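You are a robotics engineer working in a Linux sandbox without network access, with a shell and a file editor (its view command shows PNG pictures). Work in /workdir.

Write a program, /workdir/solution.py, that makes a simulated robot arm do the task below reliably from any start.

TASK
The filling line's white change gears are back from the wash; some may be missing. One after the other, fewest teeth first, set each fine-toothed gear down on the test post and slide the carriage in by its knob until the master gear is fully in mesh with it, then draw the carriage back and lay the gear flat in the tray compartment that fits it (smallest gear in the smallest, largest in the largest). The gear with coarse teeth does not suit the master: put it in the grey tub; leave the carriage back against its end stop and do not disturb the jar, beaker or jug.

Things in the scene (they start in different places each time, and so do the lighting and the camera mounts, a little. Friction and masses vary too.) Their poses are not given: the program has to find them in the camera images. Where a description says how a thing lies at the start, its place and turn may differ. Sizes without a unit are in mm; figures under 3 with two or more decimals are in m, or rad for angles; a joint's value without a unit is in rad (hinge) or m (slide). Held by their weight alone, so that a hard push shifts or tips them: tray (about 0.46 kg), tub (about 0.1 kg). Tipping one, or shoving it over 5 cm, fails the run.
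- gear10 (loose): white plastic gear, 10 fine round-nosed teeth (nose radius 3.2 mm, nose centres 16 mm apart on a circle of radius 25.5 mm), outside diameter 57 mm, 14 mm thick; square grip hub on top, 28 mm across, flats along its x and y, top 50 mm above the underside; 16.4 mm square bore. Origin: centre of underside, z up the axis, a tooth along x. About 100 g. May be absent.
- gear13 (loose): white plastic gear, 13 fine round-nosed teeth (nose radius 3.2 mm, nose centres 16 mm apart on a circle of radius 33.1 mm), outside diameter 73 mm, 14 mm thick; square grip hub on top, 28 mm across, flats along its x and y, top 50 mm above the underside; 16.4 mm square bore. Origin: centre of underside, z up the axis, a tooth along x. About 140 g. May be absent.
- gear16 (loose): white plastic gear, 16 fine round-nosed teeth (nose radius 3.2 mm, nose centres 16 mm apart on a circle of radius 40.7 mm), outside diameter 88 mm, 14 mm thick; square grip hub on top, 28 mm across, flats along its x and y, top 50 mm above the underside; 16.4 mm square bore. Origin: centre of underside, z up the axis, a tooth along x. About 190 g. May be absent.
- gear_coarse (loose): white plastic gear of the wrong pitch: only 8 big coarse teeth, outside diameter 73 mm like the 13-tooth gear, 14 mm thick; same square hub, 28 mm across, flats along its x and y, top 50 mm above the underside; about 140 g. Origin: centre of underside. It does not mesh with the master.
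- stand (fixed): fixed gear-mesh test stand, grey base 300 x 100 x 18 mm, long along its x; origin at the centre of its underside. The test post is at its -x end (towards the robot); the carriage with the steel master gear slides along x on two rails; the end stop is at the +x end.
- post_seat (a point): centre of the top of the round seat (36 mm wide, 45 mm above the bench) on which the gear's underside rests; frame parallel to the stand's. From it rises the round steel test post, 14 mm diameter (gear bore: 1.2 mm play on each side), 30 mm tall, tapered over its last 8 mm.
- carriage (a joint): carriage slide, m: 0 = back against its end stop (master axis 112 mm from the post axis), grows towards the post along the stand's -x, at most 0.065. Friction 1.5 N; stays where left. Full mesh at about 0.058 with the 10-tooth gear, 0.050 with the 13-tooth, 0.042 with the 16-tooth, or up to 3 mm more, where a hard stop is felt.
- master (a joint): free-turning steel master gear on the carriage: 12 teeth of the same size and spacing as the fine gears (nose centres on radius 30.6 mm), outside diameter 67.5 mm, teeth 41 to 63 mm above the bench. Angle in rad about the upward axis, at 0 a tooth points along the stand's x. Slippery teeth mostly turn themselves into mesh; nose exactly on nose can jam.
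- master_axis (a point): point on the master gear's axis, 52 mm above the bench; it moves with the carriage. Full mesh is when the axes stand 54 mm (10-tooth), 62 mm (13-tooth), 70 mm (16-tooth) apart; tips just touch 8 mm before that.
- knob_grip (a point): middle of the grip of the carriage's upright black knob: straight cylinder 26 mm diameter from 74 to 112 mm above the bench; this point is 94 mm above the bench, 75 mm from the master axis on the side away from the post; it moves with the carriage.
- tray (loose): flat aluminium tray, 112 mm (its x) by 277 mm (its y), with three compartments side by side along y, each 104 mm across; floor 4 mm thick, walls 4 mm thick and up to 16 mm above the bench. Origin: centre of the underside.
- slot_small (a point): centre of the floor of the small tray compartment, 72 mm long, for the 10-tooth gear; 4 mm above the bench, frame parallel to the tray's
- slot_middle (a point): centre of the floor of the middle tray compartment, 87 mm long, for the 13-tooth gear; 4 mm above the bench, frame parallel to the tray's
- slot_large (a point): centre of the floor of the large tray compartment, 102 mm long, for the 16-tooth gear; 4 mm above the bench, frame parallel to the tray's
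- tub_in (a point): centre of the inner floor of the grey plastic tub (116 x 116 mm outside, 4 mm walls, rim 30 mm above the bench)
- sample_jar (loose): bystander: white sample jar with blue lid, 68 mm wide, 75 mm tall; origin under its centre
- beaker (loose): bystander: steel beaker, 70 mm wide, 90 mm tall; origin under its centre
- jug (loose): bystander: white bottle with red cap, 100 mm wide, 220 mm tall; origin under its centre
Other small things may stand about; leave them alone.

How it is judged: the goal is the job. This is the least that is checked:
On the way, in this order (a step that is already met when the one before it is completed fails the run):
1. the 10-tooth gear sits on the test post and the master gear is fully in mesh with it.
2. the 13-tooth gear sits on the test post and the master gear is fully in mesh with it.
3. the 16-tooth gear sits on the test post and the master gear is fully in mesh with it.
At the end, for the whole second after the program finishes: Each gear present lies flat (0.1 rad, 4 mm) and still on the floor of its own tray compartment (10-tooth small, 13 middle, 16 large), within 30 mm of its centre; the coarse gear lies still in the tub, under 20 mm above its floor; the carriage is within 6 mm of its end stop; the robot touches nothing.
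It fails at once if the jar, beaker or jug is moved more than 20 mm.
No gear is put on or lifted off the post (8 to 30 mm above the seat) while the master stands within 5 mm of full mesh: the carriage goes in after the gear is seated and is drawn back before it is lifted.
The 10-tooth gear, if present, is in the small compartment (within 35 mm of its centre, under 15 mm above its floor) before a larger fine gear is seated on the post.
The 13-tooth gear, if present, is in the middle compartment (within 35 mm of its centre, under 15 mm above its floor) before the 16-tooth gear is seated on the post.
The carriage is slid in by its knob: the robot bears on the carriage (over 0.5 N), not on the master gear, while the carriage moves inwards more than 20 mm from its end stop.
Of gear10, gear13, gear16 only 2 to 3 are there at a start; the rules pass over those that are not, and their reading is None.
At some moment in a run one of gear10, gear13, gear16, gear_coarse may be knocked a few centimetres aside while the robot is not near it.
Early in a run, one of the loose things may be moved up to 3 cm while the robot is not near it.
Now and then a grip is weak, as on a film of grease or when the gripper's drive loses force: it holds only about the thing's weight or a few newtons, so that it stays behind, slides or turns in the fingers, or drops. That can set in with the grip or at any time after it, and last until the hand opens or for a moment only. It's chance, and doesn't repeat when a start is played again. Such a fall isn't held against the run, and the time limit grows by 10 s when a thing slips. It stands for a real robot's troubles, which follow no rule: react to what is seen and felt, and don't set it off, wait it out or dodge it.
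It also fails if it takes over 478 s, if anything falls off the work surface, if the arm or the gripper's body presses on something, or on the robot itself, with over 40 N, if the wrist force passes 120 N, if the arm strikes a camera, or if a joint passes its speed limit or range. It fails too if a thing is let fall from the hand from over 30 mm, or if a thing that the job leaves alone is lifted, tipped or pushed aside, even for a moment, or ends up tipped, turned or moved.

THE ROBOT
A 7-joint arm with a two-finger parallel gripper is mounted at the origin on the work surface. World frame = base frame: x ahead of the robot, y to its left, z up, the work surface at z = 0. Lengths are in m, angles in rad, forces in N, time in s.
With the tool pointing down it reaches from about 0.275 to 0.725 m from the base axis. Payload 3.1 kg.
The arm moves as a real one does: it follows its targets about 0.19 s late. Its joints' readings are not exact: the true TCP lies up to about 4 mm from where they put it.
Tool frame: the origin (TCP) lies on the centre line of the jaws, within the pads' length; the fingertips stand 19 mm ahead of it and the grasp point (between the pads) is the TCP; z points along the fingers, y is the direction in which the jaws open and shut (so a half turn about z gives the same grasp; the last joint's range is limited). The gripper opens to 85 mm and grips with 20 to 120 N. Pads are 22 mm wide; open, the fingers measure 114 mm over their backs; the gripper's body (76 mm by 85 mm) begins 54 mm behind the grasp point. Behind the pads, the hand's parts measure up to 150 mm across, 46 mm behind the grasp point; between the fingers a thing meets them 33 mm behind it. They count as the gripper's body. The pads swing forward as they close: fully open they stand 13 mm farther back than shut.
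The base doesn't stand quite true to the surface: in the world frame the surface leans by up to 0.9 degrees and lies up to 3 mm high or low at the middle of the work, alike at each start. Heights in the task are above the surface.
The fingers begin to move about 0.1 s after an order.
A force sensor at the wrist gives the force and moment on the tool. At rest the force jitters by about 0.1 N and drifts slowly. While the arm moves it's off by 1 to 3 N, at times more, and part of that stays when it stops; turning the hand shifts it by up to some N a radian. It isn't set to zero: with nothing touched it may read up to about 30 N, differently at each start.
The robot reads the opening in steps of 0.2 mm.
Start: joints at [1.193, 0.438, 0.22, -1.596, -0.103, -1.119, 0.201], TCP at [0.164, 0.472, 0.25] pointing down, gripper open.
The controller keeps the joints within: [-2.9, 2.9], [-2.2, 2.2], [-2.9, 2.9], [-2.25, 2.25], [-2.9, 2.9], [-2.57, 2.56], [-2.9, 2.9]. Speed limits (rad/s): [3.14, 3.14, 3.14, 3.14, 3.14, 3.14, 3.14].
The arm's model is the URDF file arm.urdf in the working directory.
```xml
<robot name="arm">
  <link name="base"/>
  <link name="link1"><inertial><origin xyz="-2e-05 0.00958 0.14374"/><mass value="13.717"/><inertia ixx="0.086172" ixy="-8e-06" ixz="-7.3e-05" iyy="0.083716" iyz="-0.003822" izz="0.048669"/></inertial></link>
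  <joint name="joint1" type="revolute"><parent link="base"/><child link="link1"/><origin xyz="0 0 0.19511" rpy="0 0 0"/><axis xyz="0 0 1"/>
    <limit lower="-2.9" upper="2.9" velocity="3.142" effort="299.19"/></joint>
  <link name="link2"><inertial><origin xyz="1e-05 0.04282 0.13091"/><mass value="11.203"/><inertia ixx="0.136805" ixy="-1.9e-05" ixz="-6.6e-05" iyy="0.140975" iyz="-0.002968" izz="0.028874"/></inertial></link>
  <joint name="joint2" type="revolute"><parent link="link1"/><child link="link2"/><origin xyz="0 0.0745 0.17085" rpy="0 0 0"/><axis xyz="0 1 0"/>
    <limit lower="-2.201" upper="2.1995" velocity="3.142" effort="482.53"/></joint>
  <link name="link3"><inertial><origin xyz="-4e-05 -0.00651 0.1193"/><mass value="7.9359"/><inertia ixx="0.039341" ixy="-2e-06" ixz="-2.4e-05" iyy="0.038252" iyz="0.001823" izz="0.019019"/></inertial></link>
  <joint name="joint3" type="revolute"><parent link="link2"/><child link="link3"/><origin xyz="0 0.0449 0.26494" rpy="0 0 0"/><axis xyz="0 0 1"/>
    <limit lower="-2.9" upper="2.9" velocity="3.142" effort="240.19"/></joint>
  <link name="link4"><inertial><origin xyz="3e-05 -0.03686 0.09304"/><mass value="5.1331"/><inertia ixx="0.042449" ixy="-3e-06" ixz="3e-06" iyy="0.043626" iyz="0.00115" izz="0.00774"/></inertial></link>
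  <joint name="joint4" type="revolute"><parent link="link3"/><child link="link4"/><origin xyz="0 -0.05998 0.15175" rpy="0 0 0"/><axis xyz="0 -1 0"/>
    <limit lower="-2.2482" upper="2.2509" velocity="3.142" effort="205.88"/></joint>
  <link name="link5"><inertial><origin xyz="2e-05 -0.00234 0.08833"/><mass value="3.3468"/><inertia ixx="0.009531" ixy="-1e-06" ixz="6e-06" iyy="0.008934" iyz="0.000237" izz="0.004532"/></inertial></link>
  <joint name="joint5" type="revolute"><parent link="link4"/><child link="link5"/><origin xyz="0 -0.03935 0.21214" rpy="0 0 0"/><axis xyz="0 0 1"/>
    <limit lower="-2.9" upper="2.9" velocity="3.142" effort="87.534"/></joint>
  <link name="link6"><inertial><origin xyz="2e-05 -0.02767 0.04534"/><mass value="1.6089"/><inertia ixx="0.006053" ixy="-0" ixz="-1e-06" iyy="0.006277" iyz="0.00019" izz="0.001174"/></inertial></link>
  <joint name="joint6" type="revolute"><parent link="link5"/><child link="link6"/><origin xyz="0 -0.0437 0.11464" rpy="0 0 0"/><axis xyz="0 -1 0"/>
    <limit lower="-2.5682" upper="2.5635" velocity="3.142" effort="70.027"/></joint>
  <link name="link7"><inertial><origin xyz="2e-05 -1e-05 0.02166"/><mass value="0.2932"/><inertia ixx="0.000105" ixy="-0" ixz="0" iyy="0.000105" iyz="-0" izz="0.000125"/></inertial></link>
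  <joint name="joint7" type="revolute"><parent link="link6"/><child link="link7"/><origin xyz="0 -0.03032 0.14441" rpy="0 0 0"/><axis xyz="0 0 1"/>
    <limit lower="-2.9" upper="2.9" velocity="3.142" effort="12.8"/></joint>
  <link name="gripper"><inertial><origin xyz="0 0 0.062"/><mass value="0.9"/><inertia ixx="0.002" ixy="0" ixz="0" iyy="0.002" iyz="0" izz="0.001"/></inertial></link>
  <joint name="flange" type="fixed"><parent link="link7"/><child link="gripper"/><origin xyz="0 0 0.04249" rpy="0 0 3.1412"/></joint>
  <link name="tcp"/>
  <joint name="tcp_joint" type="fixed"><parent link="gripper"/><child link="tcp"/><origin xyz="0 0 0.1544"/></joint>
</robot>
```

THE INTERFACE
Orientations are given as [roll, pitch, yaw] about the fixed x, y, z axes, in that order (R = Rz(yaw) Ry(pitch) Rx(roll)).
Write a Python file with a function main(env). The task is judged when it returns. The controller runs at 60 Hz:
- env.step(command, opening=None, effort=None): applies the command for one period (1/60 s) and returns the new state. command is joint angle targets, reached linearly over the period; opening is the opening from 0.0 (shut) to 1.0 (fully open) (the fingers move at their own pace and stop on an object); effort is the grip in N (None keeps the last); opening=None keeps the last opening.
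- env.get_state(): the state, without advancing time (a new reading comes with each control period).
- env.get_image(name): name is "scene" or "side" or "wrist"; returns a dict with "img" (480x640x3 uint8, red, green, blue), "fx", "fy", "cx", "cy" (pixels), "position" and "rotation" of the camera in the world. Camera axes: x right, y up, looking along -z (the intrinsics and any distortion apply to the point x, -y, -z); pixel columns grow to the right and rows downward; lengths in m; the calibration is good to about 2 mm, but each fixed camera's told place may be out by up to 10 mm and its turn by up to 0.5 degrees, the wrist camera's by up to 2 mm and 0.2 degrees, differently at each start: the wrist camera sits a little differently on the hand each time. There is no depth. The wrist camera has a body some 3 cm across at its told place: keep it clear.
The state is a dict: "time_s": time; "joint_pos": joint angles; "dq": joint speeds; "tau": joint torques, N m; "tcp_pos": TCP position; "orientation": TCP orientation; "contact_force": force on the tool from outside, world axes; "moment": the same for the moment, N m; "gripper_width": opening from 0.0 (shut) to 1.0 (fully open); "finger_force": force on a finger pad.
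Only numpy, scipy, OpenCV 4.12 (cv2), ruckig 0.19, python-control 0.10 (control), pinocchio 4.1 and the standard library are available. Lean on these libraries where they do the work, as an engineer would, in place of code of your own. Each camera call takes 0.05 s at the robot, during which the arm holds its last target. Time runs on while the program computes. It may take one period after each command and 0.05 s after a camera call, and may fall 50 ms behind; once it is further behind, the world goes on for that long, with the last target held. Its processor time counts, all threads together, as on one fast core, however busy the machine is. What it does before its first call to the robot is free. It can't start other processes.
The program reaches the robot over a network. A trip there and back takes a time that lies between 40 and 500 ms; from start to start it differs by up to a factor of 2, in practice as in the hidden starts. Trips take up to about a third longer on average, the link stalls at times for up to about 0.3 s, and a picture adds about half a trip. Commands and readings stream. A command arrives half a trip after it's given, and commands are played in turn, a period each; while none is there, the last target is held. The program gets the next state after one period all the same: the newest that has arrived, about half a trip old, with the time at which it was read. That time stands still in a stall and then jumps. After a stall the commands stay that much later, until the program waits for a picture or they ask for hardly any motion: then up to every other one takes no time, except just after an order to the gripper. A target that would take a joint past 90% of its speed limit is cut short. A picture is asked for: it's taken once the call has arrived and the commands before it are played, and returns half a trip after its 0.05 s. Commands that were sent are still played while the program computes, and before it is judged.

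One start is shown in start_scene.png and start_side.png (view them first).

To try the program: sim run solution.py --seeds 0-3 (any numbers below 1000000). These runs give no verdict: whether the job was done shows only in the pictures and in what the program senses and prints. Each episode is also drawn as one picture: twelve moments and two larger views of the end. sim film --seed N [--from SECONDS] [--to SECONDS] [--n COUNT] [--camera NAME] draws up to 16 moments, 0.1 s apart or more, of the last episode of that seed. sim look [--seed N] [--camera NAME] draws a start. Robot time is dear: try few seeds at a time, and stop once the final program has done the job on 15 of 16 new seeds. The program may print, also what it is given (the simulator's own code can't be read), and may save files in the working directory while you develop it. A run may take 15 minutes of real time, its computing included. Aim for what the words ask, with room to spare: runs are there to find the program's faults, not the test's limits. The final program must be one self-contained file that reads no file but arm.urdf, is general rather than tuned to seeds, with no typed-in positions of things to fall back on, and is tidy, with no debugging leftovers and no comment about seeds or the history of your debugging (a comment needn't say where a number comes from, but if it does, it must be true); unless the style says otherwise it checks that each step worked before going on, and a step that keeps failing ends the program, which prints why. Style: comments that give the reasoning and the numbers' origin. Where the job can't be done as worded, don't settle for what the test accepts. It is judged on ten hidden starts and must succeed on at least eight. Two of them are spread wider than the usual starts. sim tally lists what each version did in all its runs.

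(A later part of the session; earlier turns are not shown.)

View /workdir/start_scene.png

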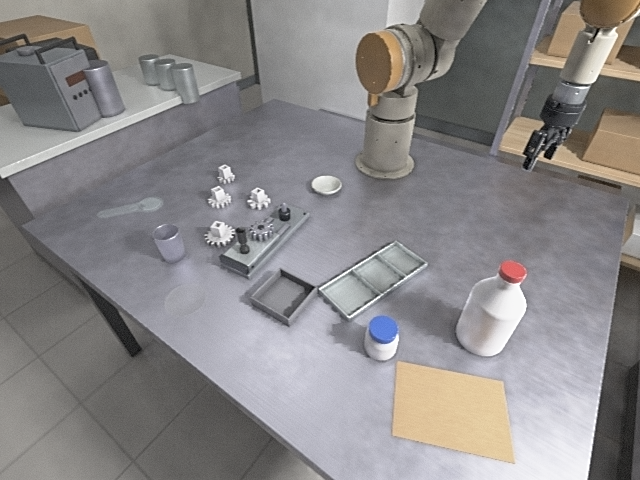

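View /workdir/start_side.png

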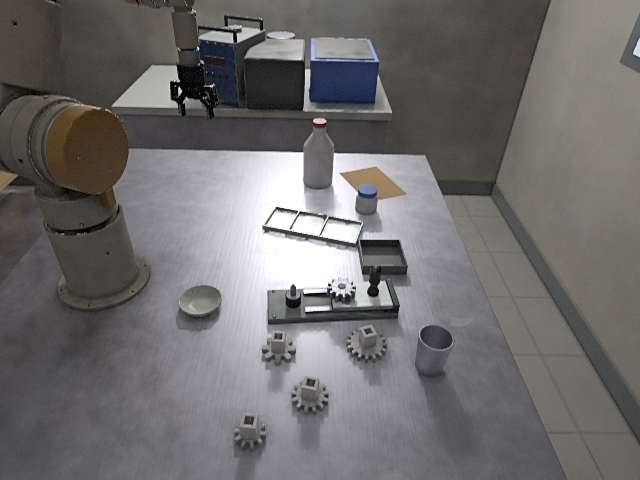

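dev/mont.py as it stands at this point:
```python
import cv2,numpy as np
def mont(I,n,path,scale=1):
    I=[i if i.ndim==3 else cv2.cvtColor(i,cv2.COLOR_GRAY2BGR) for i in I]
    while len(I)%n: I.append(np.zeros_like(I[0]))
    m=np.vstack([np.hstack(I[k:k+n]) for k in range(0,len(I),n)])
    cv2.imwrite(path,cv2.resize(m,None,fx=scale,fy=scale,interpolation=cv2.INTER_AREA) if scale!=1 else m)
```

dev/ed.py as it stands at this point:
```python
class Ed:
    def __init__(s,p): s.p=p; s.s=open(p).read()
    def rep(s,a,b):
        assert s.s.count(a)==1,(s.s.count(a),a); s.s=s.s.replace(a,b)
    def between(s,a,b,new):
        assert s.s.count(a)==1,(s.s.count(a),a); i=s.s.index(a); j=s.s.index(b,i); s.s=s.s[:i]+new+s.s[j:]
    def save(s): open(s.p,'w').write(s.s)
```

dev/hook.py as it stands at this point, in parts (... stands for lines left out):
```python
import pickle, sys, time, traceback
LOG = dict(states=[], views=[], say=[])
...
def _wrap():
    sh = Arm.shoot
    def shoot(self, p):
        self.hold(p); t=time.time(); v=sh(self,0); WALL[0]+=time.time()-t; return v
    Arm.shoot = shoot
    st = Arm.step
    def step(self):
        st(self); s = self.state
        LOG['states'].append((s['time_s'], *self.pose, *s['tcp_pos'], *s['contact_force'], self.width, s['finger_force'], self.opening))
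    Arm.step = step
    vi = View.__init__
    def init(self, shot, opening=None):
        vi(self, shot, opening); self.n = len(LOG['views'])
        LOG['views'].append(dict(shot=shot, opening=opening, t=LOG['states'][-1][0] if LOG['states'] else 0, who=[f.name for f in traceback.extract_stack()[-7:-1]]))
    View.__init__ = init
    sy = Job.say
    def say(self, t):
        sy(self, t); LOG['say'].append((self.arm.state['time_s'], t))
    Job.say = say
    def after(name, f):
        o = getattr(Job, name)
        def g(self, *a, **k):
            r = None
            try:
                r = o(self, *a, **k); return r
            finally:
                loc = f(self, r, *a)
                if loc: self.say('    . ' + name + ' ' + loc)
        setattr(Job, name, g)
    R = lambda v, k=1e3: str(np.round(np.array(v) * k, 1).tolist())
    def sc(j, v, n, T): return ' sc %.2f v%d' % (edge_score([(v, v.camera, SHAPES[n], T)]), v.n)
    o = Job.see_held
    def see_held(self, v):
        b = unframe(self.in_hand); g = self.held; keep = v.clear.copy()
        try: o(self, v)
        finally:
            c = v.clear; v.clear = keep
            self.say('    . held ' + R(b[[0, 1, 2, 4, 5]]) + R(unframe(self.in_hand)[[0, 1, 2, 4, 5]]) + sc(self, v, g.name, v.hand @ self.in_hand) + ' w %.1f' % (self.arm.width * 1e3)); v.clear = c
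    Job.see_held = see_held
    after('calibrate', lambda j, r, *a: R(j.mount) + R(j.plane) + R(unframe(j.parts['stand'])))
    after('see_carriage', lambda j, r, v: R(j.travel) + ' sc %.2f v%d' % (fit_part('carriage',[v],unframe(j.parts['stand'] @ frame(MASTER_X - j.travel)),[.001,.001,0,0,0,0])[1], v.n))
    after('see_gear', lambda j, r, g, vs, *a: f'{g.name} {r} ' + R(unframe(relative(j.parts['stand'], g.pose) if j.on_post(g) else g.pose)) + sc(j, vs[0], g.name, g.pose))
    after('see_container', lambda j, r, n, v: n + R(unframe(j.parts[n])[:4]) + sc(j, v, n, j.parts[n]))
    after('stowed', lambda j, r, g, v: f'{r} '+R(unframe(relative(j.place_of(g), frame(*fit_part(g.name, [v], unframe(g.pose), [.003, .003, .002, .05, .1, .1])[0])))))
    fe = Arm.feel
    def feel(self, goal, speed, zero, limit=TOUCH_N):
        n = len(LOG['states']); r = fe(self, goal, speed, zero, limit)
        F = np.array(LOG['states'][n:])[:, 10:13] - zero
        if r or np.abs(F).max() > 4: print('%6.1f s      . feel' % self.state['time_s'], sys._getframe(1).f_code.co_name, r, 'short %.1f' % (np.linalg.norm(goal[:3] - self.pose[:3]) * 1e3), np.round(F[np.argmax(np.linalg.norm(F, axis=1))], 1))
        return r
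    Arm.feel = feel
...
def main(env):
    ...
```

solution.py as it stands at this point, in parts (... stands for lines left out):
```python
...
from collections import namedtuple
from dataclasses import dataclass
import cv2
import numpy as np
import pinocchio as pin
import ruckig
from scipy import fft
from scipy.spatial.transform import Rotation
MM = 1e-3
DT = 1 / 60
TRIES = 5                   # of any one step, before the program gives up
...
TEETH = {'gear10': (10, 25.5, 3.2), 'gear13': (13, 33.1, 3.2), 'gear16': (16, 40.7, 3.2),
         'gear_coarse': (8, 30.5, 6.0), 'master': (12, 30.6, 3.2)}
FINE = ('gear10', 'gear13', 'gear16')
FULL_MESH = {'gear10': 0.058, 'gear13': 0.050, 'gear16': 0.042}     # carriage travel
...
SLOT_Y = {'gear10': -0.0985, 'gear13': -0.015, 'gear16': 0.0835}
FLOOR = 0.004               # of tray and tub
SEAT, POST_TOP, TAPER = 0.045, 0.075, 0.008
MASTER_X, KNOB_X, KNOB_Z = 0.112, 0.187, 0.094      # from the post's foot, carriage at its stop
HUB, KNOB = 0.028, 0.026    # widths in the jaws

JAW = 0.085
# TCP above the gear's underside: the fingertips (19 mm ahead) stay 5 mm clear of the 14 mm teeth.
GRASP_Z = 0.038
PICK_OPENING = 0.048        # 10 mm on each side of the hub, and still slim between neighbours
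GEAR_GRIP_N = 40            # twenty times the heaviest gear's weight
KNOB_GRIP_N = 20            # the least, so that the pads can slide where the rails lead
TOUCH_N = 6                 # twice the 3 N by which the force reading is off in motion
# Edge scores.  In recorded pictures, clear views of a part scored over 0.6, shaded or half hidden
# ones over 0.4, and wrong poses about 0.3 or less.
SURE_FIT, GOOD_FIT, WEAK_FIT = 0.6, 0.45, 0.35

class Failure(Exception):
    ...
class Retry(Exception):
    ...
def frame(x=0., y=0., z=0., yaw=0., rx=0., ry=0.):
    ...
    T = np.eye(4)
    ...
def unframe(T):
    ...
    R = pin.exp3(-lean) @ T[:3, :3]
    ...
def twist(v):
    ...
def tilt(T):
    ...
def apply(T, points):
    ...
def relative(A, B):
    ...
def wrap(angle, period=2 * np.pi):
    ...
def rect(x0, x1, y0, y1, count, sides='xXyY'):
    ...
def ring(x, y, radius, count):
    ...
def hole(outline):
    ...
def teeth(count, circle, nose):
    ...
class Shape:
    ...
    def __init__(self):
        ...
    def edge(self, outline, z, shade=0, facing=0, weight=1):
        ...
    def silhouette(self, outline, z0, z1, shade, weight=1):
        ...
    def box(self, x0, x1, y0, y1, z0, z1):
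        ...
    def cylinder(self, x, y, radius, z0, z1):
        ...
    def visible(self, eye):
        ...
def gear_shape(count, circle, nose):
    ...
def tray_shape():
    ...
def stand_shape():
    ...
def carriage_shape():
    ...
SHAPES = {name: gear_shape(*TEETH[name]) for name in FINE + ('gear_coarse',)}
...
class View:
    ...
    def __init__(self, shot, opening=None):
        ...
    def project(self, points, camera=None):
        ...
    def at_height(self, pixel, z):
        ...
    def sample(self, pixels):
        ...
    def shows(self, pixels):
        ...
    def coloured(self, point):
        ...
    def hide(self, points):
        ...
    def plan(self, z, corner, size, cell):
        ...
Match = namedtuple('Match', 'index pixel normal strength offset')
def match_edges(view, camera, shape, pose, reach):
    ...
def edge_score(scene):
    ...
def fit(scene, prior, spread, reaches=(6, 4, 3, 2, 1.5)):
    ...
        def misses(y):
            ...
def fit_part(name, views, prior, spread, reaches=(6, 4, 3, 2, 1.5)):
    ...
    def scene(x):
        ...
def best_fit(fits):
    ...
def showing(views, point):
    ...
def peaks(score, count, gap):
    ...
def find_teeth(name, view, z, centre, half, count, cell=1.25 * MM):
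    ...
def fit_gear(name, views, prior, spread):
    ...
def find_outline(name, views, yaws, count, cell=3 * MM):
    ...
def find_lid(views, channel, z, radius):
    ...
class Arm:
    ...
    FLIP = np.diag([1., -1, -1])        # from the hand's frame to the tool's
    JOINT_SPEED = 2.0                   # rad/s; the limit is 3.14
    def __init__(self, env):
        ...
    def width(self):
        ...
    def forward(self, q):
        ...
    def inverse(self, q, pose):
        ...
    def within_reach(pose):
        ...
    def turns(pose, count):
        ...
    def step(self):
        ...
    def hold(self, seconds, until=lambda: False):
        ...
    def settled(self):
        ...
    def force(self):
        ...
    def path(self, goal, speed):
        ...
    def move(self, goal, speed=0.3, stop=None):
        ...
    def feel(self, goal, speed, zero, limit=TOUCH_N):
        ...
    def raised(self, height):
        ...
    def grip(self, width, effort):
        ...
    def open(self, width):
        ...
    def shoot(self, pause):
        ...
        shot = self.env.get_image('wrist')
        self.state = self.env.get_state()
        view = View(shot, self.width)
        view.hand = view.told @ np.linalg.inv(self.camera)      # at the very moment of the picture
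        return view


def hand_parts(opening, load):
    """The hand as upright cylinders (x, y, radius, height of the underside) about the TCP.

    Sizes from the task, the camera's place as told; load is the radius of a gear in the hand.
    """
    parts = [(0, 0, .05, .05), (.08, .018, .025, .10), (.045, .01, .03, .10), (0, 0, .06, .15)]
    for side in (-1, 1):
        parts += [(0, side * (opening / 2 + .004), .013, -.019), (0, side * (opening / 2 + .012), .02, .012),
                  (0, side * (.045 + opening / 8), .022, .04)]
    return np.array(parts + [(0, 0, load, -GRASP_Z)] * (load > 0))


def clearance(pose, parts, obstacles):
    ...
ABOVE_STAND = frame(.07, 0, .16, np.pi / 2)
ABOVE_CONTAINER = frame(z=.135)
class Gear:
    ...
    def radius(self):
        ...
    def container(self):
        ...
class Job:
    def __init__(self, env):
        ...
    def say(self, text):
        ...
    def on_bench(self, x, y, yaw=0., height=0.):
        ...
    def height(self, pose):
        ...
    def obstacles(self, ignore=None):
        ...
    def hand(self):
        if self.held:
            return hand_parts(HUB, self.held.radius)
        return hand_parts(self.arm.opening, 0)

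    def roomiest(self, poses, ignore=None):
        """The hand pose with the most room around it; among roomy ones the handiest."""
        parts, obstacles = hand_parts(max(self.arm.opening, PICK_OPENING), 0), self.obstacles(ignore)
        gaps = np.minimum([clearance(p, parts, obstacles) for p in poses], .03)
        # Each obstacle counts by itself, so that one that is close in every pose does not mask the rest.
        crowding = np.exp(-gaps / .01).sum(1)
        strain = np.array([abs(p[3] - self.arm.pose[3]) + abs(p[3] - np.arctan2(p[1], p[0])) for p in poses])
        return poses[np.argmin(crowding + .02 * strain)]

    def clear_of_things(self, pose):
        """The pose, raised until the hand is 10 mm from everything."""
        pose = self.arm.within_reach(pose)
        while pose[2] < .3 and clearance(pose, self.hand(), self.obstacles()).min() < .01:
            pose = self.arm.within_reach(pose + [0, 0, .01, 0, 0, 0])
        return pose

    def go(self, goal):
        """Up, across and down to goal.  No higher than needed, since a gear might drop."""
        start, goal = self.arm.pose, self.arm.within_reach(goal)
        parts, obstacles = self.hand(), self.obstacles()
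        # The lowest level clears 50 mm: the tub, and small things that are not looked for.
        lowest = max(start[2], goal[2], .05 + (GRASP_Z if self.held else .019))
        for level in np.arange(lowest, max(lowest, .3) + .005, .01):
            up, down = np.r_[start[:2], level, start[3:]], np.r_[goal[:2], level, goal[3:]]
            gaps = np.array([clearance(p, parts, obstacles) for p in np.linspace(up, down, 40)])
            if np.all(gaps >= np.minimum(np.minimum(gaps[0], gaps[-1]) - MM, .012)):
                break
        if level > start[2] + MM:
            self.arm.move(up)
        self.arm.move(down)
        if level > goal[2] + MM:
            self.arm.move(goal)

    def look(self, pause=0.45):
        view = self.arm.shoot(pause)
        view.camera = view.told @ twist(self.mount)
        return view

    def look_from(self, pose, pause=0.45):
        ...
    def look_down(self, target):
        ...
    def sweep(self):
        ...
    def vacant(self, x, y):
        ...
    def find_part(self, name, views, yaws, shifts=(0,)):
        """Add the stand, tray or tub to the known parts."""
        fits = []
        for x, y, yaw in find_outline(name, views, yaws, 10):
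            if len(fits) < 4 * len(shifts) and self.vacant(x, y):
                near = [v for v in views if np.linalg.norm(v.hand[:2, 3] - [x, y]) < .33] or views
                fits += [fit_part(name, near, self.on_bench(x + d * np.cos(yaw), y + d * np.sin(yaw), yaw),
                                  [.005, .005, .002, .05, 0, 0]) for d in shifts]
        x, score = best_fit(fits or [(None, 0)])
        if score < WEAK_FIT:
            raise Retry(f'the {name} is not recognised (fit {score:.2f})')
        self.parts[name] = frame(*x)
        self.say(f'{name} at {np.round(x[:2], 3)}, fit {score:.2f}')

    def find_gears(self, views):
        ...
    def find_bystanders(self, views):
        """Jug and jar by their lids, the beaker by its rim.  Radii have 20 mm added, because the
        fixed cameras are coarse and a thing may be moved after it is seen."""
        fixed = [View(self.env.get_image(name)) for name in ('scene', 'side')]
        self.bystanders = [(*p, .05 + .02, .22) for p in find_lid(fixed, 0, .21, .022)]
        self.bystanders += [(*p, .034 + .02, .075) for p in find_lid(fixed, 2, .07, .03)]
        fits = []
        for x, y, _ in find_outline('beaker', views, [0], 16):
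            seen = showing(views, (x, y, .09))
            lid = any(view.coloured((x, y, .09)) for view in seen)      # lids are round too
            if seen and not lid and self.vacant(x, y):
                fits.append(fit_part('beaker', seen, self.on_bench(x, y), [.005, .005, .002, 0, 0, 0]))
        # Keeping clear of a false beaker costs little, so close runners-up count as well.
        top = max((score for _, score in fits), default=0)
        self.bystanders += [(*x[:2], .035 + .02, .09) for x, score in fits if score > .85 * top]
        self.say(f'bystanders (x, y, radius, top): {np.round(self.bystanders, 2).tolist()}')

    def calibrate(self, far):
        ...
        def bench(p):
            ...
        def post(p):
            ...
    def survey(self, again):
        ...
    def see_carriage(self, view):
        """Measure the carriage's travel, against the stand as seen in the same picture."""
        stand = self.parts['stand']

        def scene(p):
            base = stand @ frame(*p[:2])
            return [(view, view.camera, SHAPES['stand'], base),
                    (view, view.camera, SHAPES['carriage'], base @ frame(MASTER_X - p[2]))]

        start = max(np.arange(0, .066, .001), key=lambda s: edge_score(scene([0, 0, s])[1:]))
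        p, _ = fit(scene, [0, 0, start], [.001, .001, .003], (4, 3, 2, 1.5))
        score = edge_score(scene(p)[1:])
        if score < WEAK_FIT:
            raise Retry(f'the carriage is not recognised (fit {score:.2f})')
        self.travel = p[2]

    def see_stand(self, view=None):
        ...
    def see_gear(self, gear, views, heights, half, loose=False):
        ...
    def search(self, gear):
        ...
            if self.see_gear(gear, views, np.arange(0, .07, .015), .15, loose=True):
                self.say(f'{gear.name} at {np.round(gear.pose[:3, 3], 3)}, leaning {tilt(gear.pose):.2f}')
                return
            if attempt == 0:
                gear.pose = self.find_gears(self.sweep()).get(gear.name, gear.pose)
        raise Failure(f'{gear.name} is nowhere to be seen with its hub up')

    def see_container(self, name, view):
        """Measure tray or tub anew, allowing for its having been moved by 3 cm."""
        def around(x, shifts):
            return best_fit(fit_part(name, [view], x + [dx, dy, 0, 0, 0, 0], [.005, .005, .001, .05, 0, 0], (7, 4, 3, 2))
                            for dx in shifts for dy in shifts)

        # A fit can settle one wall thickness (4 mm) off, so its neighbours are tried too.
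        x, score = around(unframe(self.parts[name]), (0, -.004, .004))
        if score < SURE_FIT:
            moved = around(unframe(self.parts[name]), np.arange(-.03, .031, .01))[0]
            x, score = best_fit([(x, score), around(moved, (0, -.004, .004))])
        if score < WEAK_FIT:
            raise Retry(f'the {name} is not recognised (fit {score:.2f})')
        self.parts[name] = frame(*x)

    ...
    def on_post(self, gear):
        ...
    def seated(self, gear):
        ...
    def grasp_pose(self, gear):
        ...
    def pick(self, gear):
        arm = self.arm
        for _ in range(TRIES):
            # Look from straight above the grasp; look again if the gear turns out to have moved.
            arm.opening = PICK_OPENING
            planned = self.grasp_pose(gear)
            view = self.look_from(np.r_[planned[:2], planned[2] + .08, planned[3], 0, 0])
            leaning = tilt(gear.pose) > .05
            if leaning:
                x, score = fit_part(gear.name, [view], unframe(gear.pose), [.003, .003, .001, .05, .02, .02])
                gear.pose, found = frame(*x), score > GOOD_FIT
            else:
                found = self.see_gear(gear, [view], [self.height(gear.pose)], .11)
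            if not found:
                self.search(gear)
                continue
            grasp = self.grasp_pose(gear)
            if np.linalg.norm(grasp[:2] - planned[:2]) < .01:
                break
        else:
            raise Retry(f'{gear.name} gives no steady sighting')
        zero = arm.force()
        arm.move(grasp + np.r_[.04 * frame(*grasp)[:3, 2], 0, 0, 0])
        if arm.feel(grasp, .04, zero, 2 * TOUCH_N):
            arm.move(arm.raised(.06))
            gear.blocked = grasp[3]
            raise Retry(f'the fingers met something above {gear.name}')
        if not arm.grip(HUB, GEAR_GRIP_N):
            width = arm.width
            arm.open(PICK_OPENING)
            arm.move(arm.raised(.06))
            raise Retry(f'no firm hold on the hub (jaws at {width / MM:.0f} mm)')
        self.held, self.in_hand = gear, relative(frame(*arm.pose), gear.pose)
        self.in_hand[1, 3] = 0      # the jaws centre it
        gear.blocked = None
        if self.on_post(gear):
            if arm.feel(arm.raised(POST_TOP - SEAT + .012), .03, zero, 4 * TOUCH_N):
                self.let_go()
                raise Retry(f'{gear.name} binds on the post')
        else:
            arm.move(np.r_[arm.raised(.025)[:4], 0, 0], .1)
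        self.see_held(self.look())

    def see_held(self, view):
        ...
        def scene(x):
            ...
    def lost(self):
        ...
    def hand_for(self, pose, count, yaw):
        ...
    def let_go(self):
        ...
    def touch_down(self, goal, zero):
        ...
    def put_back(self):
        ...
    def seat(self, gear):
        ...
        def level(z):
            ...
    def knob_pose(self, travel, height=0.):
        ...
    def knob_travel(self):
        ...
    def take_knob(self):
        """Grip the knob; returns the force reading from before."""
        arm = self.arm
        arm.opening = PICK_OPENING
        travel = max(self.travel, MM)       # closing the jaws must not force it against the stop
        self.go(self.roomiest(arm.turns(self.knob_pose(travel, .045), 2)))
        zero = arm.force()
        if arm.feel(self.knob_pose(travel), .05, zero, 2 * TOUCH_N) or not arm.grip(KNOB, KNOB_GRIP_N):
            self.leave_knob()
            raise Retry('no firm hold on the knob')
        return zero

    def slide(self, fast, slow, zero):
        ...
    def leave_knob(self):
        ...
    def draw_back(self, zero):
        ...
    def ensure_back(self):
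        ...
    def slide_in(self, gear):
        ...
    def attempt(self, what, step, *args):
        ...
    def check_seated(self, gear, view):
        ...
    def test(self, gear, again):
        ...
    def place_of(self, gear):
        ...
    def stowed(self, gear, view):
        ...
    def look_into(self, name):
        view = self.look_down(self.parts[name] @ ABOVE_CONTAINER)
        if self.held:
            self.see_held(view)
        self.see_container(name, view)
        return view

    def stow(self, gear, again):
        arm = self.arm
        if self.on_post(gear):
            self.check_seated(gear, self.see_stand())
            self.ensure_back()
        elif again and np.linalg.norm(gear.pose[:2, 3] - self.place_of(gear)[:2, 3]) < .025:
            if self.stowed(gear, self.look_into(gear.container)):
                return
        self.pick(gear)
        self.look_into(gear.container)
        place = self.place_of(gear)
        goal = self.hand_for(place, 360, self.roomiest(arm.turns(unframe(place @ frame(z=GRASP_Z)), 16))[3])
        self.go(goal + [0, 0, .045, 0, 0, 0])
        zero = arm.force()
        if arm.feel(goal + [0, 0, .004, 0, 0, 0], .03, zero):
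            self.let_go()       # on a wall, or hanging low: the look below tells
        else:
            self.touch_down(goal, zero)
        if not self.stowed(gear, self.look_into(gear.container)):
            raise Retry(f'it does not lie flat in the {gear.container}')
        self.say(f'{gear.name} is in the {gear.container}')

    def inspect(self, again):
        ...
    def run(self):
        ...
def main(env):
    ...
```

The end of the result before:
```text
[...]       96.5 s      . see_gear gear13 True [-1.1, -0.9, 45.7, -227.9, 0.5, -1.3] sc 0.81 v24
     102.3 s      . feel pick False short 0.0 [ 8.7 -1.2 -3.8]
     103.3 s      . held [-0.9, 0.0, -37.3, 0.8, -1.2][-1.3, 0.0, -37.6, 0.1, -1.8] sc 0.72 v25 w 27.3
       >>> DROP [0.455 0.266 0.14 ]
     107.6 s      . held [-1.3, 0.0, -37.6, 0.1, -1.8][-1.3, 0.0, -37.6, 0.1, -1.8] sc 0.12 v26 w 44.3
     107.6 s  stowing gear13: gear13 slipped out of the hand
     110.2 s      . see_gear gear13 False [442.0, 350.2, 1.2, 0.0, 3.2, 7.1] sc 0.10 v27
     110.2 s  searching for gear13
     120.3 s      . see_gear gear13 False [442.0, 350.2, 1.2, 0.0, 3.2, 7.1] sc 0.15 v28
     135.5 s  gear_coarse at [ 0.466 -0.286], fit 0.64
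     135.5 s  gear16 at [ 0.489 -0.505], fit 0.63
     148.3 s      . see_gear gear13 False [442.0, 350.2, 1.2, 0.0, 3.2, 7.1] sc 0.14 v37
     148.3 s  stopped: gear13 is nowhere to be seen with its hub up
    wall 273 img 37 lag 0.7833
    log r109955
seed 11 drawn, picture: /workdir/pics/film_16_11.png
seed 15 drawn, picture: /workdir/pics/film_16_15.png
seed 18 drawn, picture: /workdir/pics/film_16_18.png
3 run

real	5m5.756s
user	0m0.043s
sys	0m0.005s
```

```bash
cd /workdir/dev; python - <<'E'
import pickle;from mont import *
I=[]
for n,ks in [('r111167',[28,33,34]),('r109294',[18,19,23]),('r109955',[27,28,32])]:
    L=pickle.load(open(f'data/{n}.pkl','rb'))
    I+=[L['views'][k]['shot']['img'][:420,:,::-1] for k in ks]
mont(I,3,'m.png')
E
cd ..; sim film --seed 18 --from 118 --to 120.2 --n 12 --camera side
```

View /workdir/dev/m.png

```text
picture: /workdir/pics/part_0_18.png
```

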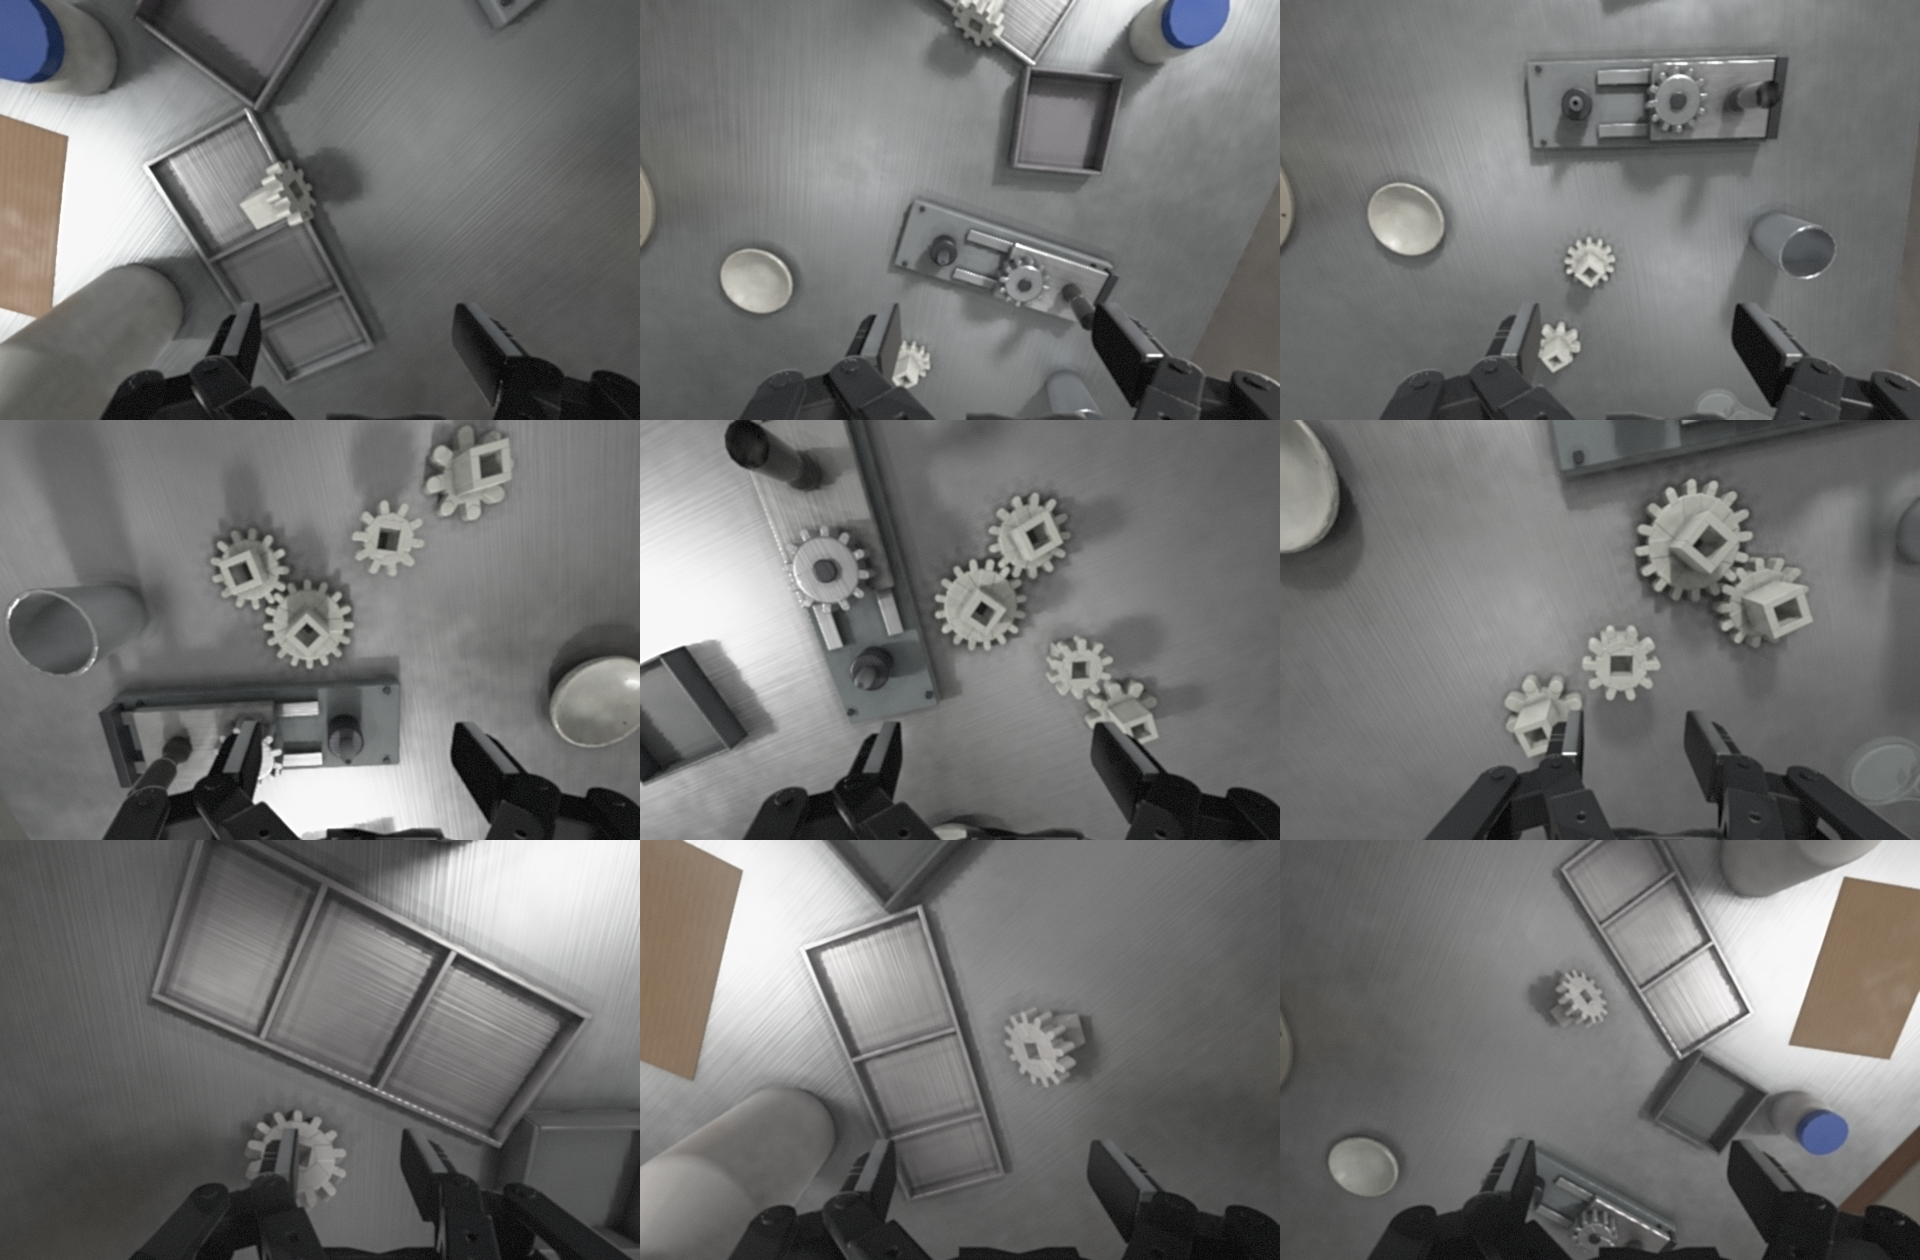

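```bash
cd /workdir/dev; cat > t8.py <<'E'
import sys,os; sys.path.insert(0,'/workdir'); os.chdir('/workdir')
import numpy as np, pickle, cv2
from solution import *
from mont import *
I=[]
for n in sys.argv[1:]:
    L=pickle.load(open(f'dev/data/{n}.pkl','rb')); J=L['job']
    V=[View(d['shot'],d['opening']) for d in L['views'] if d['opening'] is not None][:6]
    for v in V: v.camera=v.told@twist(J['mount'])
    j=Job.__new__(Job); j.parts=J['parts']; j.plane=J['plane']; out=[]
    for x,y,_ in find_outline('beaker',V,[0],16):
        seen=showing(V,(x,y,.09))
        if seen and j.vacant(x,y) and not any(v.coloured((x,y,.09)) for v in seen):
            p,s=fit_part('beaker',seen,j.on_bench(x,y),[.005,.005,.002,0,0,0]); out.append((round(float(s),2),*np.round(p[:2],2).tolist(),len(seen)))
    print(n,sorted(out)[::-1][:6])
    I.append(cv2.resize(V[4].rgb[:240,400:,::-1],None,fx=2,fy=2)); I.append(cv2.resize(V[3].rgb[140:380,400:,::-1],None,fx=2,fy=2))
mont(I,4,'dev/m.png')
E
PYTHONPATH=/workdir/dev OMP_NUM_THREADS=1 python t8.py r110344 r110154 r111167 r109294 r109955
```

View /workdir/dev/m.png

```text
Traceback (most recent call last):
  File "/workdir/dev/t8.py", line 2, in <module>
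    import numpy as np, pickle, cv2
ModuleNotFoundError: No module named 'cv2'
```

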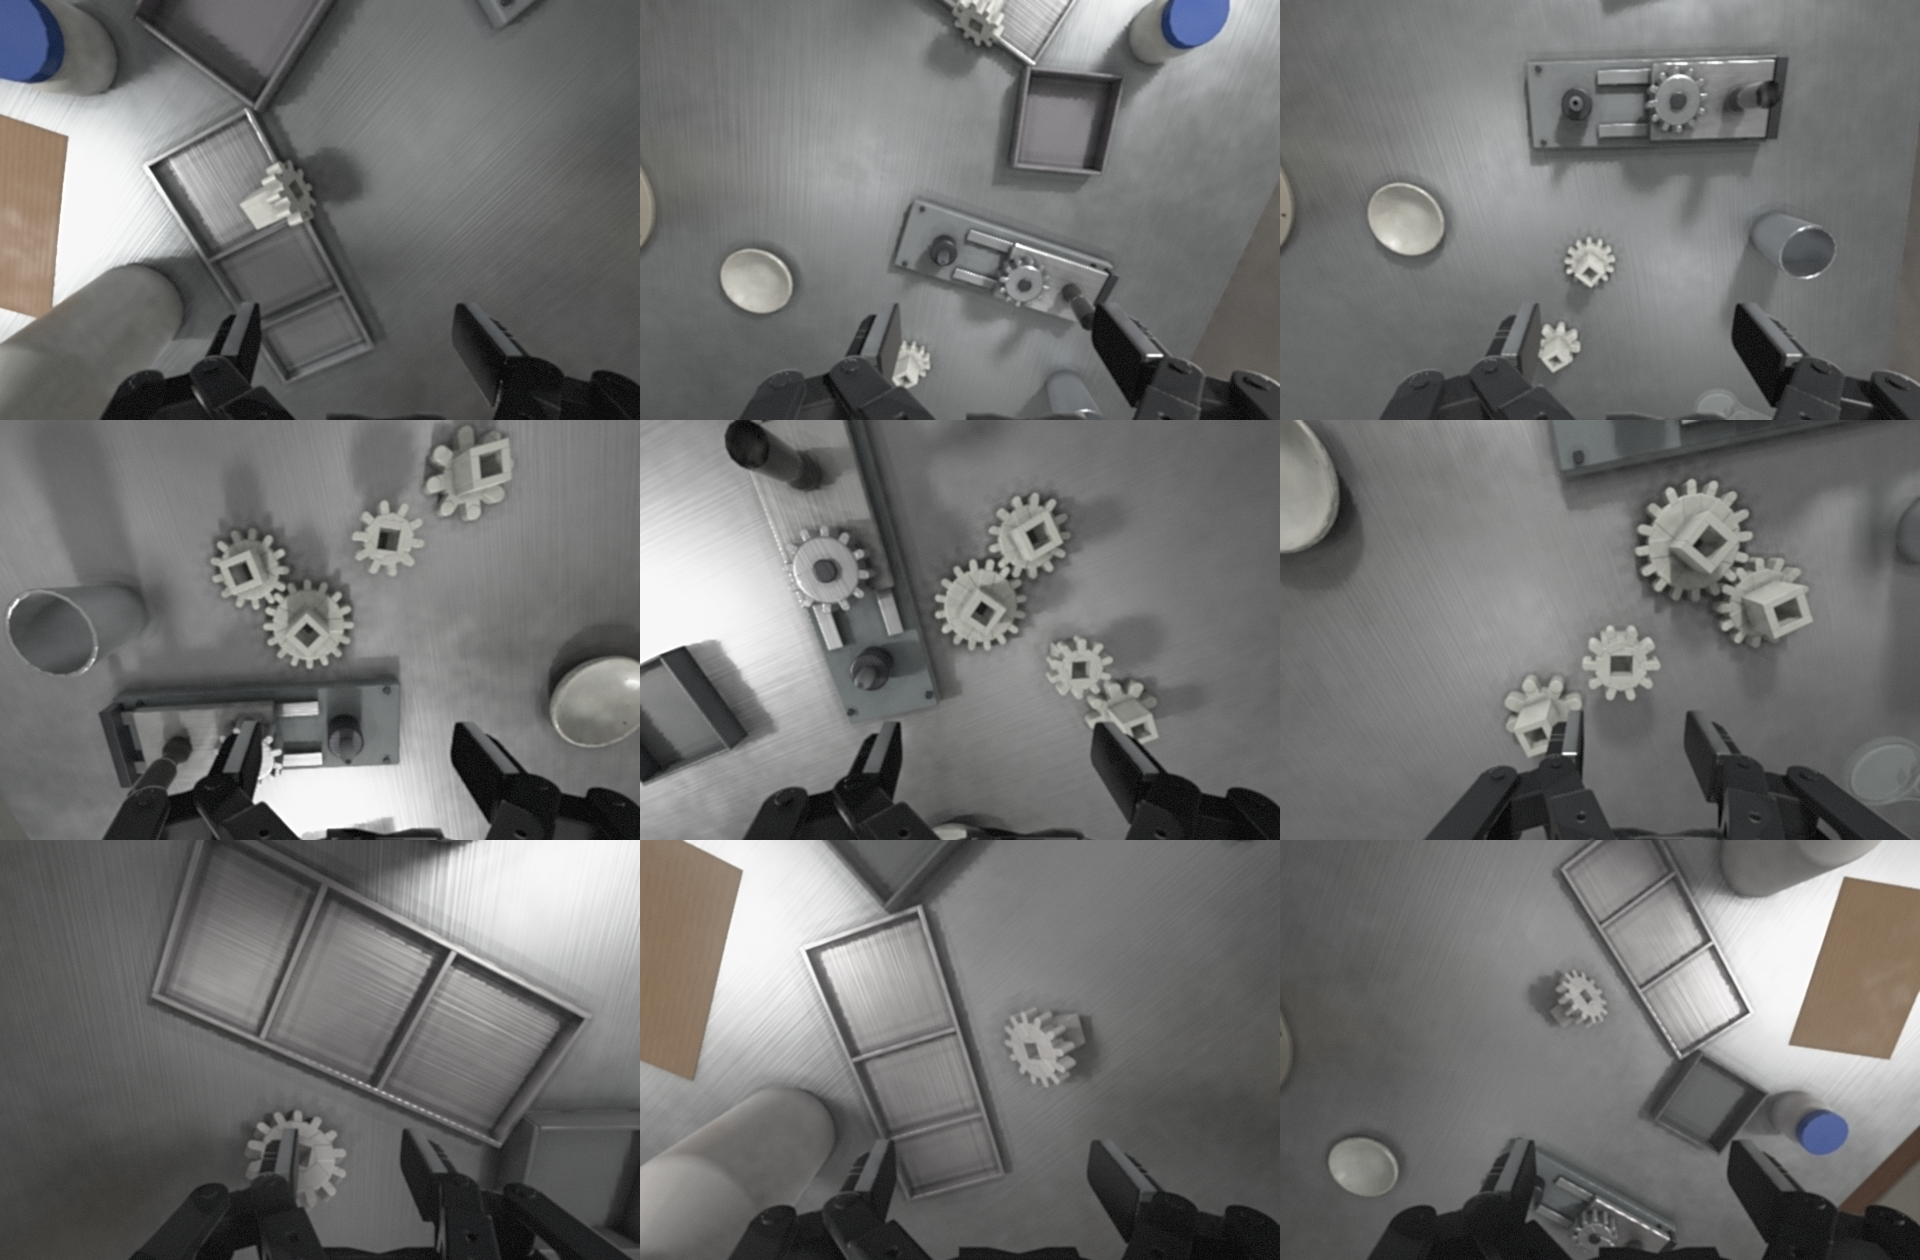

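```bash
cd /workdir/dev; OMP_NUM_THREADS=1 python t8.py r110344 r110154 r111167 r109294 r109955
```

```text
r110344 [(0.48, 0.75, -0.23, 2), (0.33, 0.72, 0.35, 1), (0.3, 0.56, 0.68, 1), (0.26, 0.51, -0.41, 2), (0.23, 0.45, 0.55, 1), (0.21, 0.73, 0.35, 1)]
r110154 [(0.47, 0.76, -0.21, 1), (0.46, 0.62, -0.45, 1), (0.29, 0.42, 0.54, 1), (0.28, 0.68, 0.3, 2), (0.25, 0.51, 0.6, 1), (0.25, 0.44, -0.18, 2)]
r111167 [(0.45, 0.75, -0.19, 1), (0.37, 0.67, 0.32, 1), (0.29, 0.34, 0.66, 1), (0.27, 0.46, 0.72, 1), (0.26, 0.48, -0.2, 2), (0.24, 0.37, 0.65, 1)]
r109294 [(0.44, 0.71, -0.28, 1), (0.32, 0.46, 0.54, 1), (0.29, 0.65, 0.37, 1), (0.29, 0.55, -0.28, 2), (0.27, 0.45, 0.72, 1), (0.24, 0.39, 0.53, 1)]
r109955 [(0.75, 0.65, 0.6, 1), (0.49, 0.73, -0.22, 2), (0.37, 0.63, 0.6, 1), (0.29, 0.46, 0.54, 1), (0.26, 0.46, 0.72, 1), (0.24, 0.57, -0.34, 2)]
```

```bash
cd /workdir; python - <<'E'
import sys; sys.path.insert(0,'dev')
from ed import *
e=Ed('solution.py')
e.between("        # Keeping clear of a false beaker","        self.say(f'bystanders",'''        # Keeping clear of a false beaker costs little, so every fair fit counts.
        enough = min(WEAK_FIT, max((score for _, score in fits), default=0))
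        self.bystanders += [(*x[:2], .035 + .02, .09 + .01) for x, score in fits if score >= enough]
''')
e.rep("(*p, .05 + .02, .22)","(*p, .05 + .02, .22 + .01)")
e.rep("(*p, .034 + .02, .075)","(*p, .034 + .02, .075 + .01)")
e.rep('''Radii have 20 mm added, because the
        fixed cameras are coarse and a thing may be moved after it is seen."""''','''Heights have 10 mm added and radii
        20 mm, because the fixed cameras are coarse and a thing may be moved after it is seen."""''')
e.between("    def go(self, goal):","    def look(self",'''    def go(self, goal):
        """Up, across and down to goal; no higher than needed, since a gear that falls far tumbles."""
        start, goal = self.arm.pose, self.arm.within_reach(goal)
        parts, obstacles = self.hand(), self.obstacles()
        for level in np.arange(CARRY_Z - parts[:, 3].min(), .31, .008):
            up, down = (np.r_[p[:2], max(p[2], level), p[3:]] for p in (start, goal))
            gaps = np.array([clearance(p, parts, obstacles) for p in np.linspace(up, down, 40)])
            # 8 mm from everything, or at least no nearer than the ends of the way are anyhow.
            if np.all(gaps >= np.minimum(np.minimum(gaps[0], gaps[-1]) - MM, .008)):
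                break
        if up[2] > start[2] + MM:
            self.arm.move(up)
        if down[2] > goal[2] + MM:
            self.arm.move(down)
        self.arm.move(goal)

''')
e.rep("GEAR_GRIP_N = 40 ","CARRY_Z = 0.058             # least height of travel: over the 50 mm gears, even if they have been moved\nGEAR_GRIP_N = 40 ")
e.rep("return hand_parts(HUB, self.held.radius)\n        return hand_parts(self.arm.opening, 0)","return np.vstack([hand_parts(HUB), (0, 0, self.held.radius, self.in_hand[2, 3])])\n        return hand_parts(self.arm.opening)")
e.rep("def hand_parts(opening, load):","def hand_parts(opening):")
e.rep("the camera's place as told; load is the radius of a gear in the hand.","and the camera's place as told.")
e.rep("np.array(parts + [(0, 0, load, -GRASP_Z)] * (load > 0))","np.array(parts)")
e.rep("hand_parts(max(self.arm.opening, PICK_OPENING), 0)","hand_parts(max(self.arm.opening, PICK_OPENING))")
e.rep('''    def see_container(self, name, view):
        """Measure tray or tub anew, allowing for its having been moved by 3 cm."""''','''    def fit_container(self, name, view):
        """Pose and score of the tray or tub, allowing for its having been moved by 3 cm."""''')
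e.rep('''        if score < WEAK_FIT:
            raise Retry(f'the {name} is not recognised (fit {score:.2f})')
        self.parts[name] = frame(*x)

''','''        return frame(*x), score

''')
e.rep('''        self.see_container(name, view)
        return view
''','''        pose, score = self.fit_container(name, view)
        if score < WEAK_FIT:
            raise Retry(f'the {name} is not recognised (fit {score:.2f})')
        self.parts[name] = pose
        return view

    def hover(self, gear):
        """Bring the held gear over its place; returns the hand pose that sets it down."""
        place = self.place_of(gear)
        yaw = self.roomiest(self.arm.turns(unframe(place @ frame(z=GRASP_Z)), 16))[3]
        goal = self.hand_for(place, 360, yaw)
        self.go(goal + [0, 0, CARRY_Z, 0, 0, 0])
        return goal
''')
e.between("        self.look_into(gear.container)\n        place","        zero = arm.force()\n        if arm.feel(goal + [0, 0, .004",'''        self.hover(gear)
        view = self.look()
        self.see_held(view)
        # From here the gear hides much of the container, but enough shows to tell if it has moved.
        pose, score = self.fit_container(gear.container, view)
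        if score < WEAK_FIT or np.linalg.norm(pose[:2, 3] - self.parts[gear.container][:2, 3]) > .003:
            self.look_into(gear.container)
        goal = self.hover(gear)
''')
e.rep("arm.feel(goal + [0, 0, .004, 0, 0, 0], .03, zero)","arm.feel(goal + [0, 0, .004, 0, 0, 0], .035, zero)")
e.save()
e=Ed('dev/hook.py')
e.rep("after('see_container', lambda j, r, n, v: n + R(unframe(j.parts[n])[:4]) + sc(j, v, n, j.parts[n]))","after('fit_container', lambda j, r, n, v: n + R(unframe(relative(j.parts[n],r[0]))[:4]) + ' sc %.2f v%d'%(r[1],v.n))")
e.save()
E
cat > dev/go.sh <<'E'
cd /workdir; cat solution.py dev/hook.py $2 > dev/run.py; sim run dev/run.py --seeds $1 > dev/out_$1.txt 2>&1; grep -v "    \. " dev/out_$1.txt
E
time bash dev/go.sh 100-103
```

```text
seed 100: ran (245.66 s, 7.96 s of it while the program computed)
  peaks (forces smoothed over 0.04 s; joint_speed as a share of its limit): {'wrist_N': 33.99, 'joint_speed': 0.59}
  printed:
      14.7 s  stand at [ 0.472 -0.104], fit 0.56
      14.7 s  tray at [0.547 0.197], fit 0.70
      14.7 s  tub at [0.715 0.039], fit 0.44
      14.7 s  bystanders (x, y, radius, top): [[0.49, 0.55, 0.07, 0.23], [0.5, 0.54, 0.07, 0.23], [0.71, 0.35, 0.05, 0.08], [0.7, 0.32, 0.05, 0.08], [0.76, -0.25, 0.06, 0.1], [0.66, 0.33, 0.06, 0.1]]
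      28.8 s  post at [ 0.4727 -0.1012 -0.0011], fit 0.60
      28.8 s  gear10 at [ 0.42  -0.242], fit 0.66
      28.8 s  gear_coarse at [ 0.62  -0.251], fit 0.65
      28.8 s  gear13 at [ 0.402 -0.461], fit 0.62
      28.8 s  gear16 at [ 0.532 -0.415], fit 0.61
      61.8 s  gear10: carriage at 60.2 mm by the hand, 60.1 mm by eye, full mesh from 58 mm, stop felt
      89.7 s  gear10 is in the tray
     123.5 s  gear13: carriage at 52.9 mm by the hand, 52.8 mm by eye, full mesh from 50 mm, stop felt
     151.6 s  gear13 is in the tray
     184.4 s  gear16: carriage at 45.1 mm by the hand, 44.9 mm by eye, full mesh from 42 mm, stop felt
     212.9 s  gear16 is in the tray
     239.9 s  gear_coarse is in the tub
     243.5 s  done
    wall 390 img 50 lag 0.7917000000000001
    log r113191
seed 101: ran (198.08 s, 7.7 s of it while the program computed)
  peaks (forces smoothed over 0.04 s; joint_speed as a share of its limit): {'wrist_N': 31.68, 'joint_speed': 0.6}
  printed:
      14.6 s  stand at [ 0.483 -0.07 ], fit 0.53
      14.6 s  tray at [0.535 0.365], fit 0.57
      14.6 s  tub at [0.618 0.163], fit 0.46
      14.6 s  bystanders (x, y, radius, top): [[0.53, 0.55, 0.07, 0.23], [0.53, 0.53, 0.07, 0.23], [0.75, 0.34, 0.05, 0.08], [0.74, 0.32, 0.05, 0.08], [0.75, -0.26, 0.06, 0.1], [0.62, -0.45, 0.06, 0.1]]
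      28.7 s  post at [ 0.4843 -0.0672 -0.0009], fit 0.64
      28.7 s  gear10 at [ 0.501 -0.328], fit 0.70
      28.7 s  gear_coarse at [ 0.649 -0.279], fit 0.68
      28.7 s  gear13 at [ 0.373 -0.234], fit 0.59
      64.8 s  gear10: carriage at 60.4 mm by the hand, 60.6 mm by eye, full mesh from 58 mm, stop felt
      92.2 s  gear10 is in the tray
     125.0 s  gear13: carriage at 53.2 mm by the hand, 53.9 mm by eye, full mesh from 50 mm, stop felt
     153.4 s  gear13 is in the tray
     162.2 s  stowing gear_coarse: gear_coarse slipped in the hand
     172.5 s  stowing gear_coarse: gear_coarse slipped out of the hand
     192.5 s  gear_coarse is in the tub
     196.1 s  done
    wall 357 img 35 lag 0.825
    log r113263
seed 102: ran (271.26 s, 9.1 s of it while the program computed)
  peaks (forces smoothed over 0.04 s; joint_speed as a share of its limit): {'wrist_N': 41.56, 'joint_speed': 0.6}
  printed:
      16.4 s  stand at [ 0.42  -0.058], fit 0.63
      16.4 s  tray at [0.39 0.28], fit 0.70
      16.4 s  tub at [0.636 0.16 ], fit 0.49
      16.4 s  bystanders (x, y, radius, top): [[0.49, 0.59, 0.07, 0.23], [0.71, 0.35, 0.05, 0.08], [0.73, -0.25, 0.06, 0.1], [0.66, 0.34, 0.06, 0.1], [0.62, -0.44, 0.06, 0.1]]
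      33.5 s  post at [ 0.4204 -0.0568 -0.0026], fit 0.65
      33.5 s  gear16 at [ 0.564 -0.441], fit 0.75
      33.5 s  gear13 at [ 0.61  -0.286], fit 0.73
      33.5 s  gear10 at [ 0.523 -0.199], fit 0.73
      33.5 s  gear_coarse at [ 0.476 -0.361], fit 0.71
      70.0 s  gear10: carriage at 59.1 mm by the hand, 59.2 mm by eye, full mesh from 58 mm, stop felt
     101.2 s  gear10 is in the tray
     136.4 s  gear13: carriage at 51.0 mm by the hand, 51.5 mm by eye, full mesh from 50 mm, stop felt
     166.6 s  gear13 is in the tray
     203.4 s  gear16: carriage at 43.6 mm by the hand, 44.3 mm by eye, full mesh from 42 mm, stop felt
     234.8 s  gear16 is in the tray
     264.6 s  gear_coarse is in the tub
     269.1 s  done
    wall 444 img 66 lag 0.9833000000000001
    log r112767
seed 103: ran (297.98 s, 7.97 s of it while the program computed)
  peaks (forces smoothed over 0.04 s; joint_speed as a share of its limit): {'wrist_N': 32.85, 'joint_speed': 0.6}
  printed:
      16.9 s  stand at [ 0.508 -0.084], fit 0.56
      16.9 s  tray at [0.401 0.313], fit 0.65
      16.9 s  tub at [0.577 0.175], fit 0.60
      16.9 s  bystanders (x, y, radius, top): [[0.5, 0.56, 0.07, 0.23], [0.49, 0.61, 0.07, 0.23], [0.68, 0.34, 0.05, 0.08], [0.72, -0.25, 0.06, 0.1], [0.64, 0.35, 0.06, 0.1]]
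      32.8 s  post at [ 0.5084 -0.0813 -0.0017], fit 0.68
      32.8 s  gear16 at [ 0.558 -0.35 ], fit 0.69
      32.8 s  gear10 at [ 0.513 -0.453], fit 0.68
      32.8 s  gear_coarse at [ 0.432 -0.327], fit 0.66
      32.8 s  gear13 at [ 0.583 -0.215], fit 0.65
      71.9 s  gear10: carriage at 60.5 mm by the hand, 61.0 mm by eye, full mesh from 58 mm, stop felt
     103.6 s  gear10 is in the tray
     140.4 s  gear13: carriage at 53.0 mm by the hand, 53.5 mm by eye, full mesh from 50 mm, stop felt
     171.8 s  gear13 is in the tray
     184.5 s  testing gear16: gear16 slipped in the hand
     196.2 s  testing gear16: gear16 slipped out of the hand
     235.9 s  gear16: carriage at 45.4 mm by the hand, 46.4 mm by eye, full mesh from 42 mm, stop felt
     266.6 s  gear16 is in the tray
     291.5 s  gear_coarse is in the tub
     295.8 s  done
    wall 533 img 73 lag 1.0
    log r109663
seed 100 drawn, picture: /workdir/pics/film_20_100.png
seed 101 drawn, picture: /workdir/pics/film_20_101.png
seed 102 drawn, picture: /workdir/pics/film_20_102.png
seed 103 drawn, picture: /workdir/pics/film_20_103.png
4 run

real	9m5.741s
user	0m0.037s
sys	0m0.026s
```

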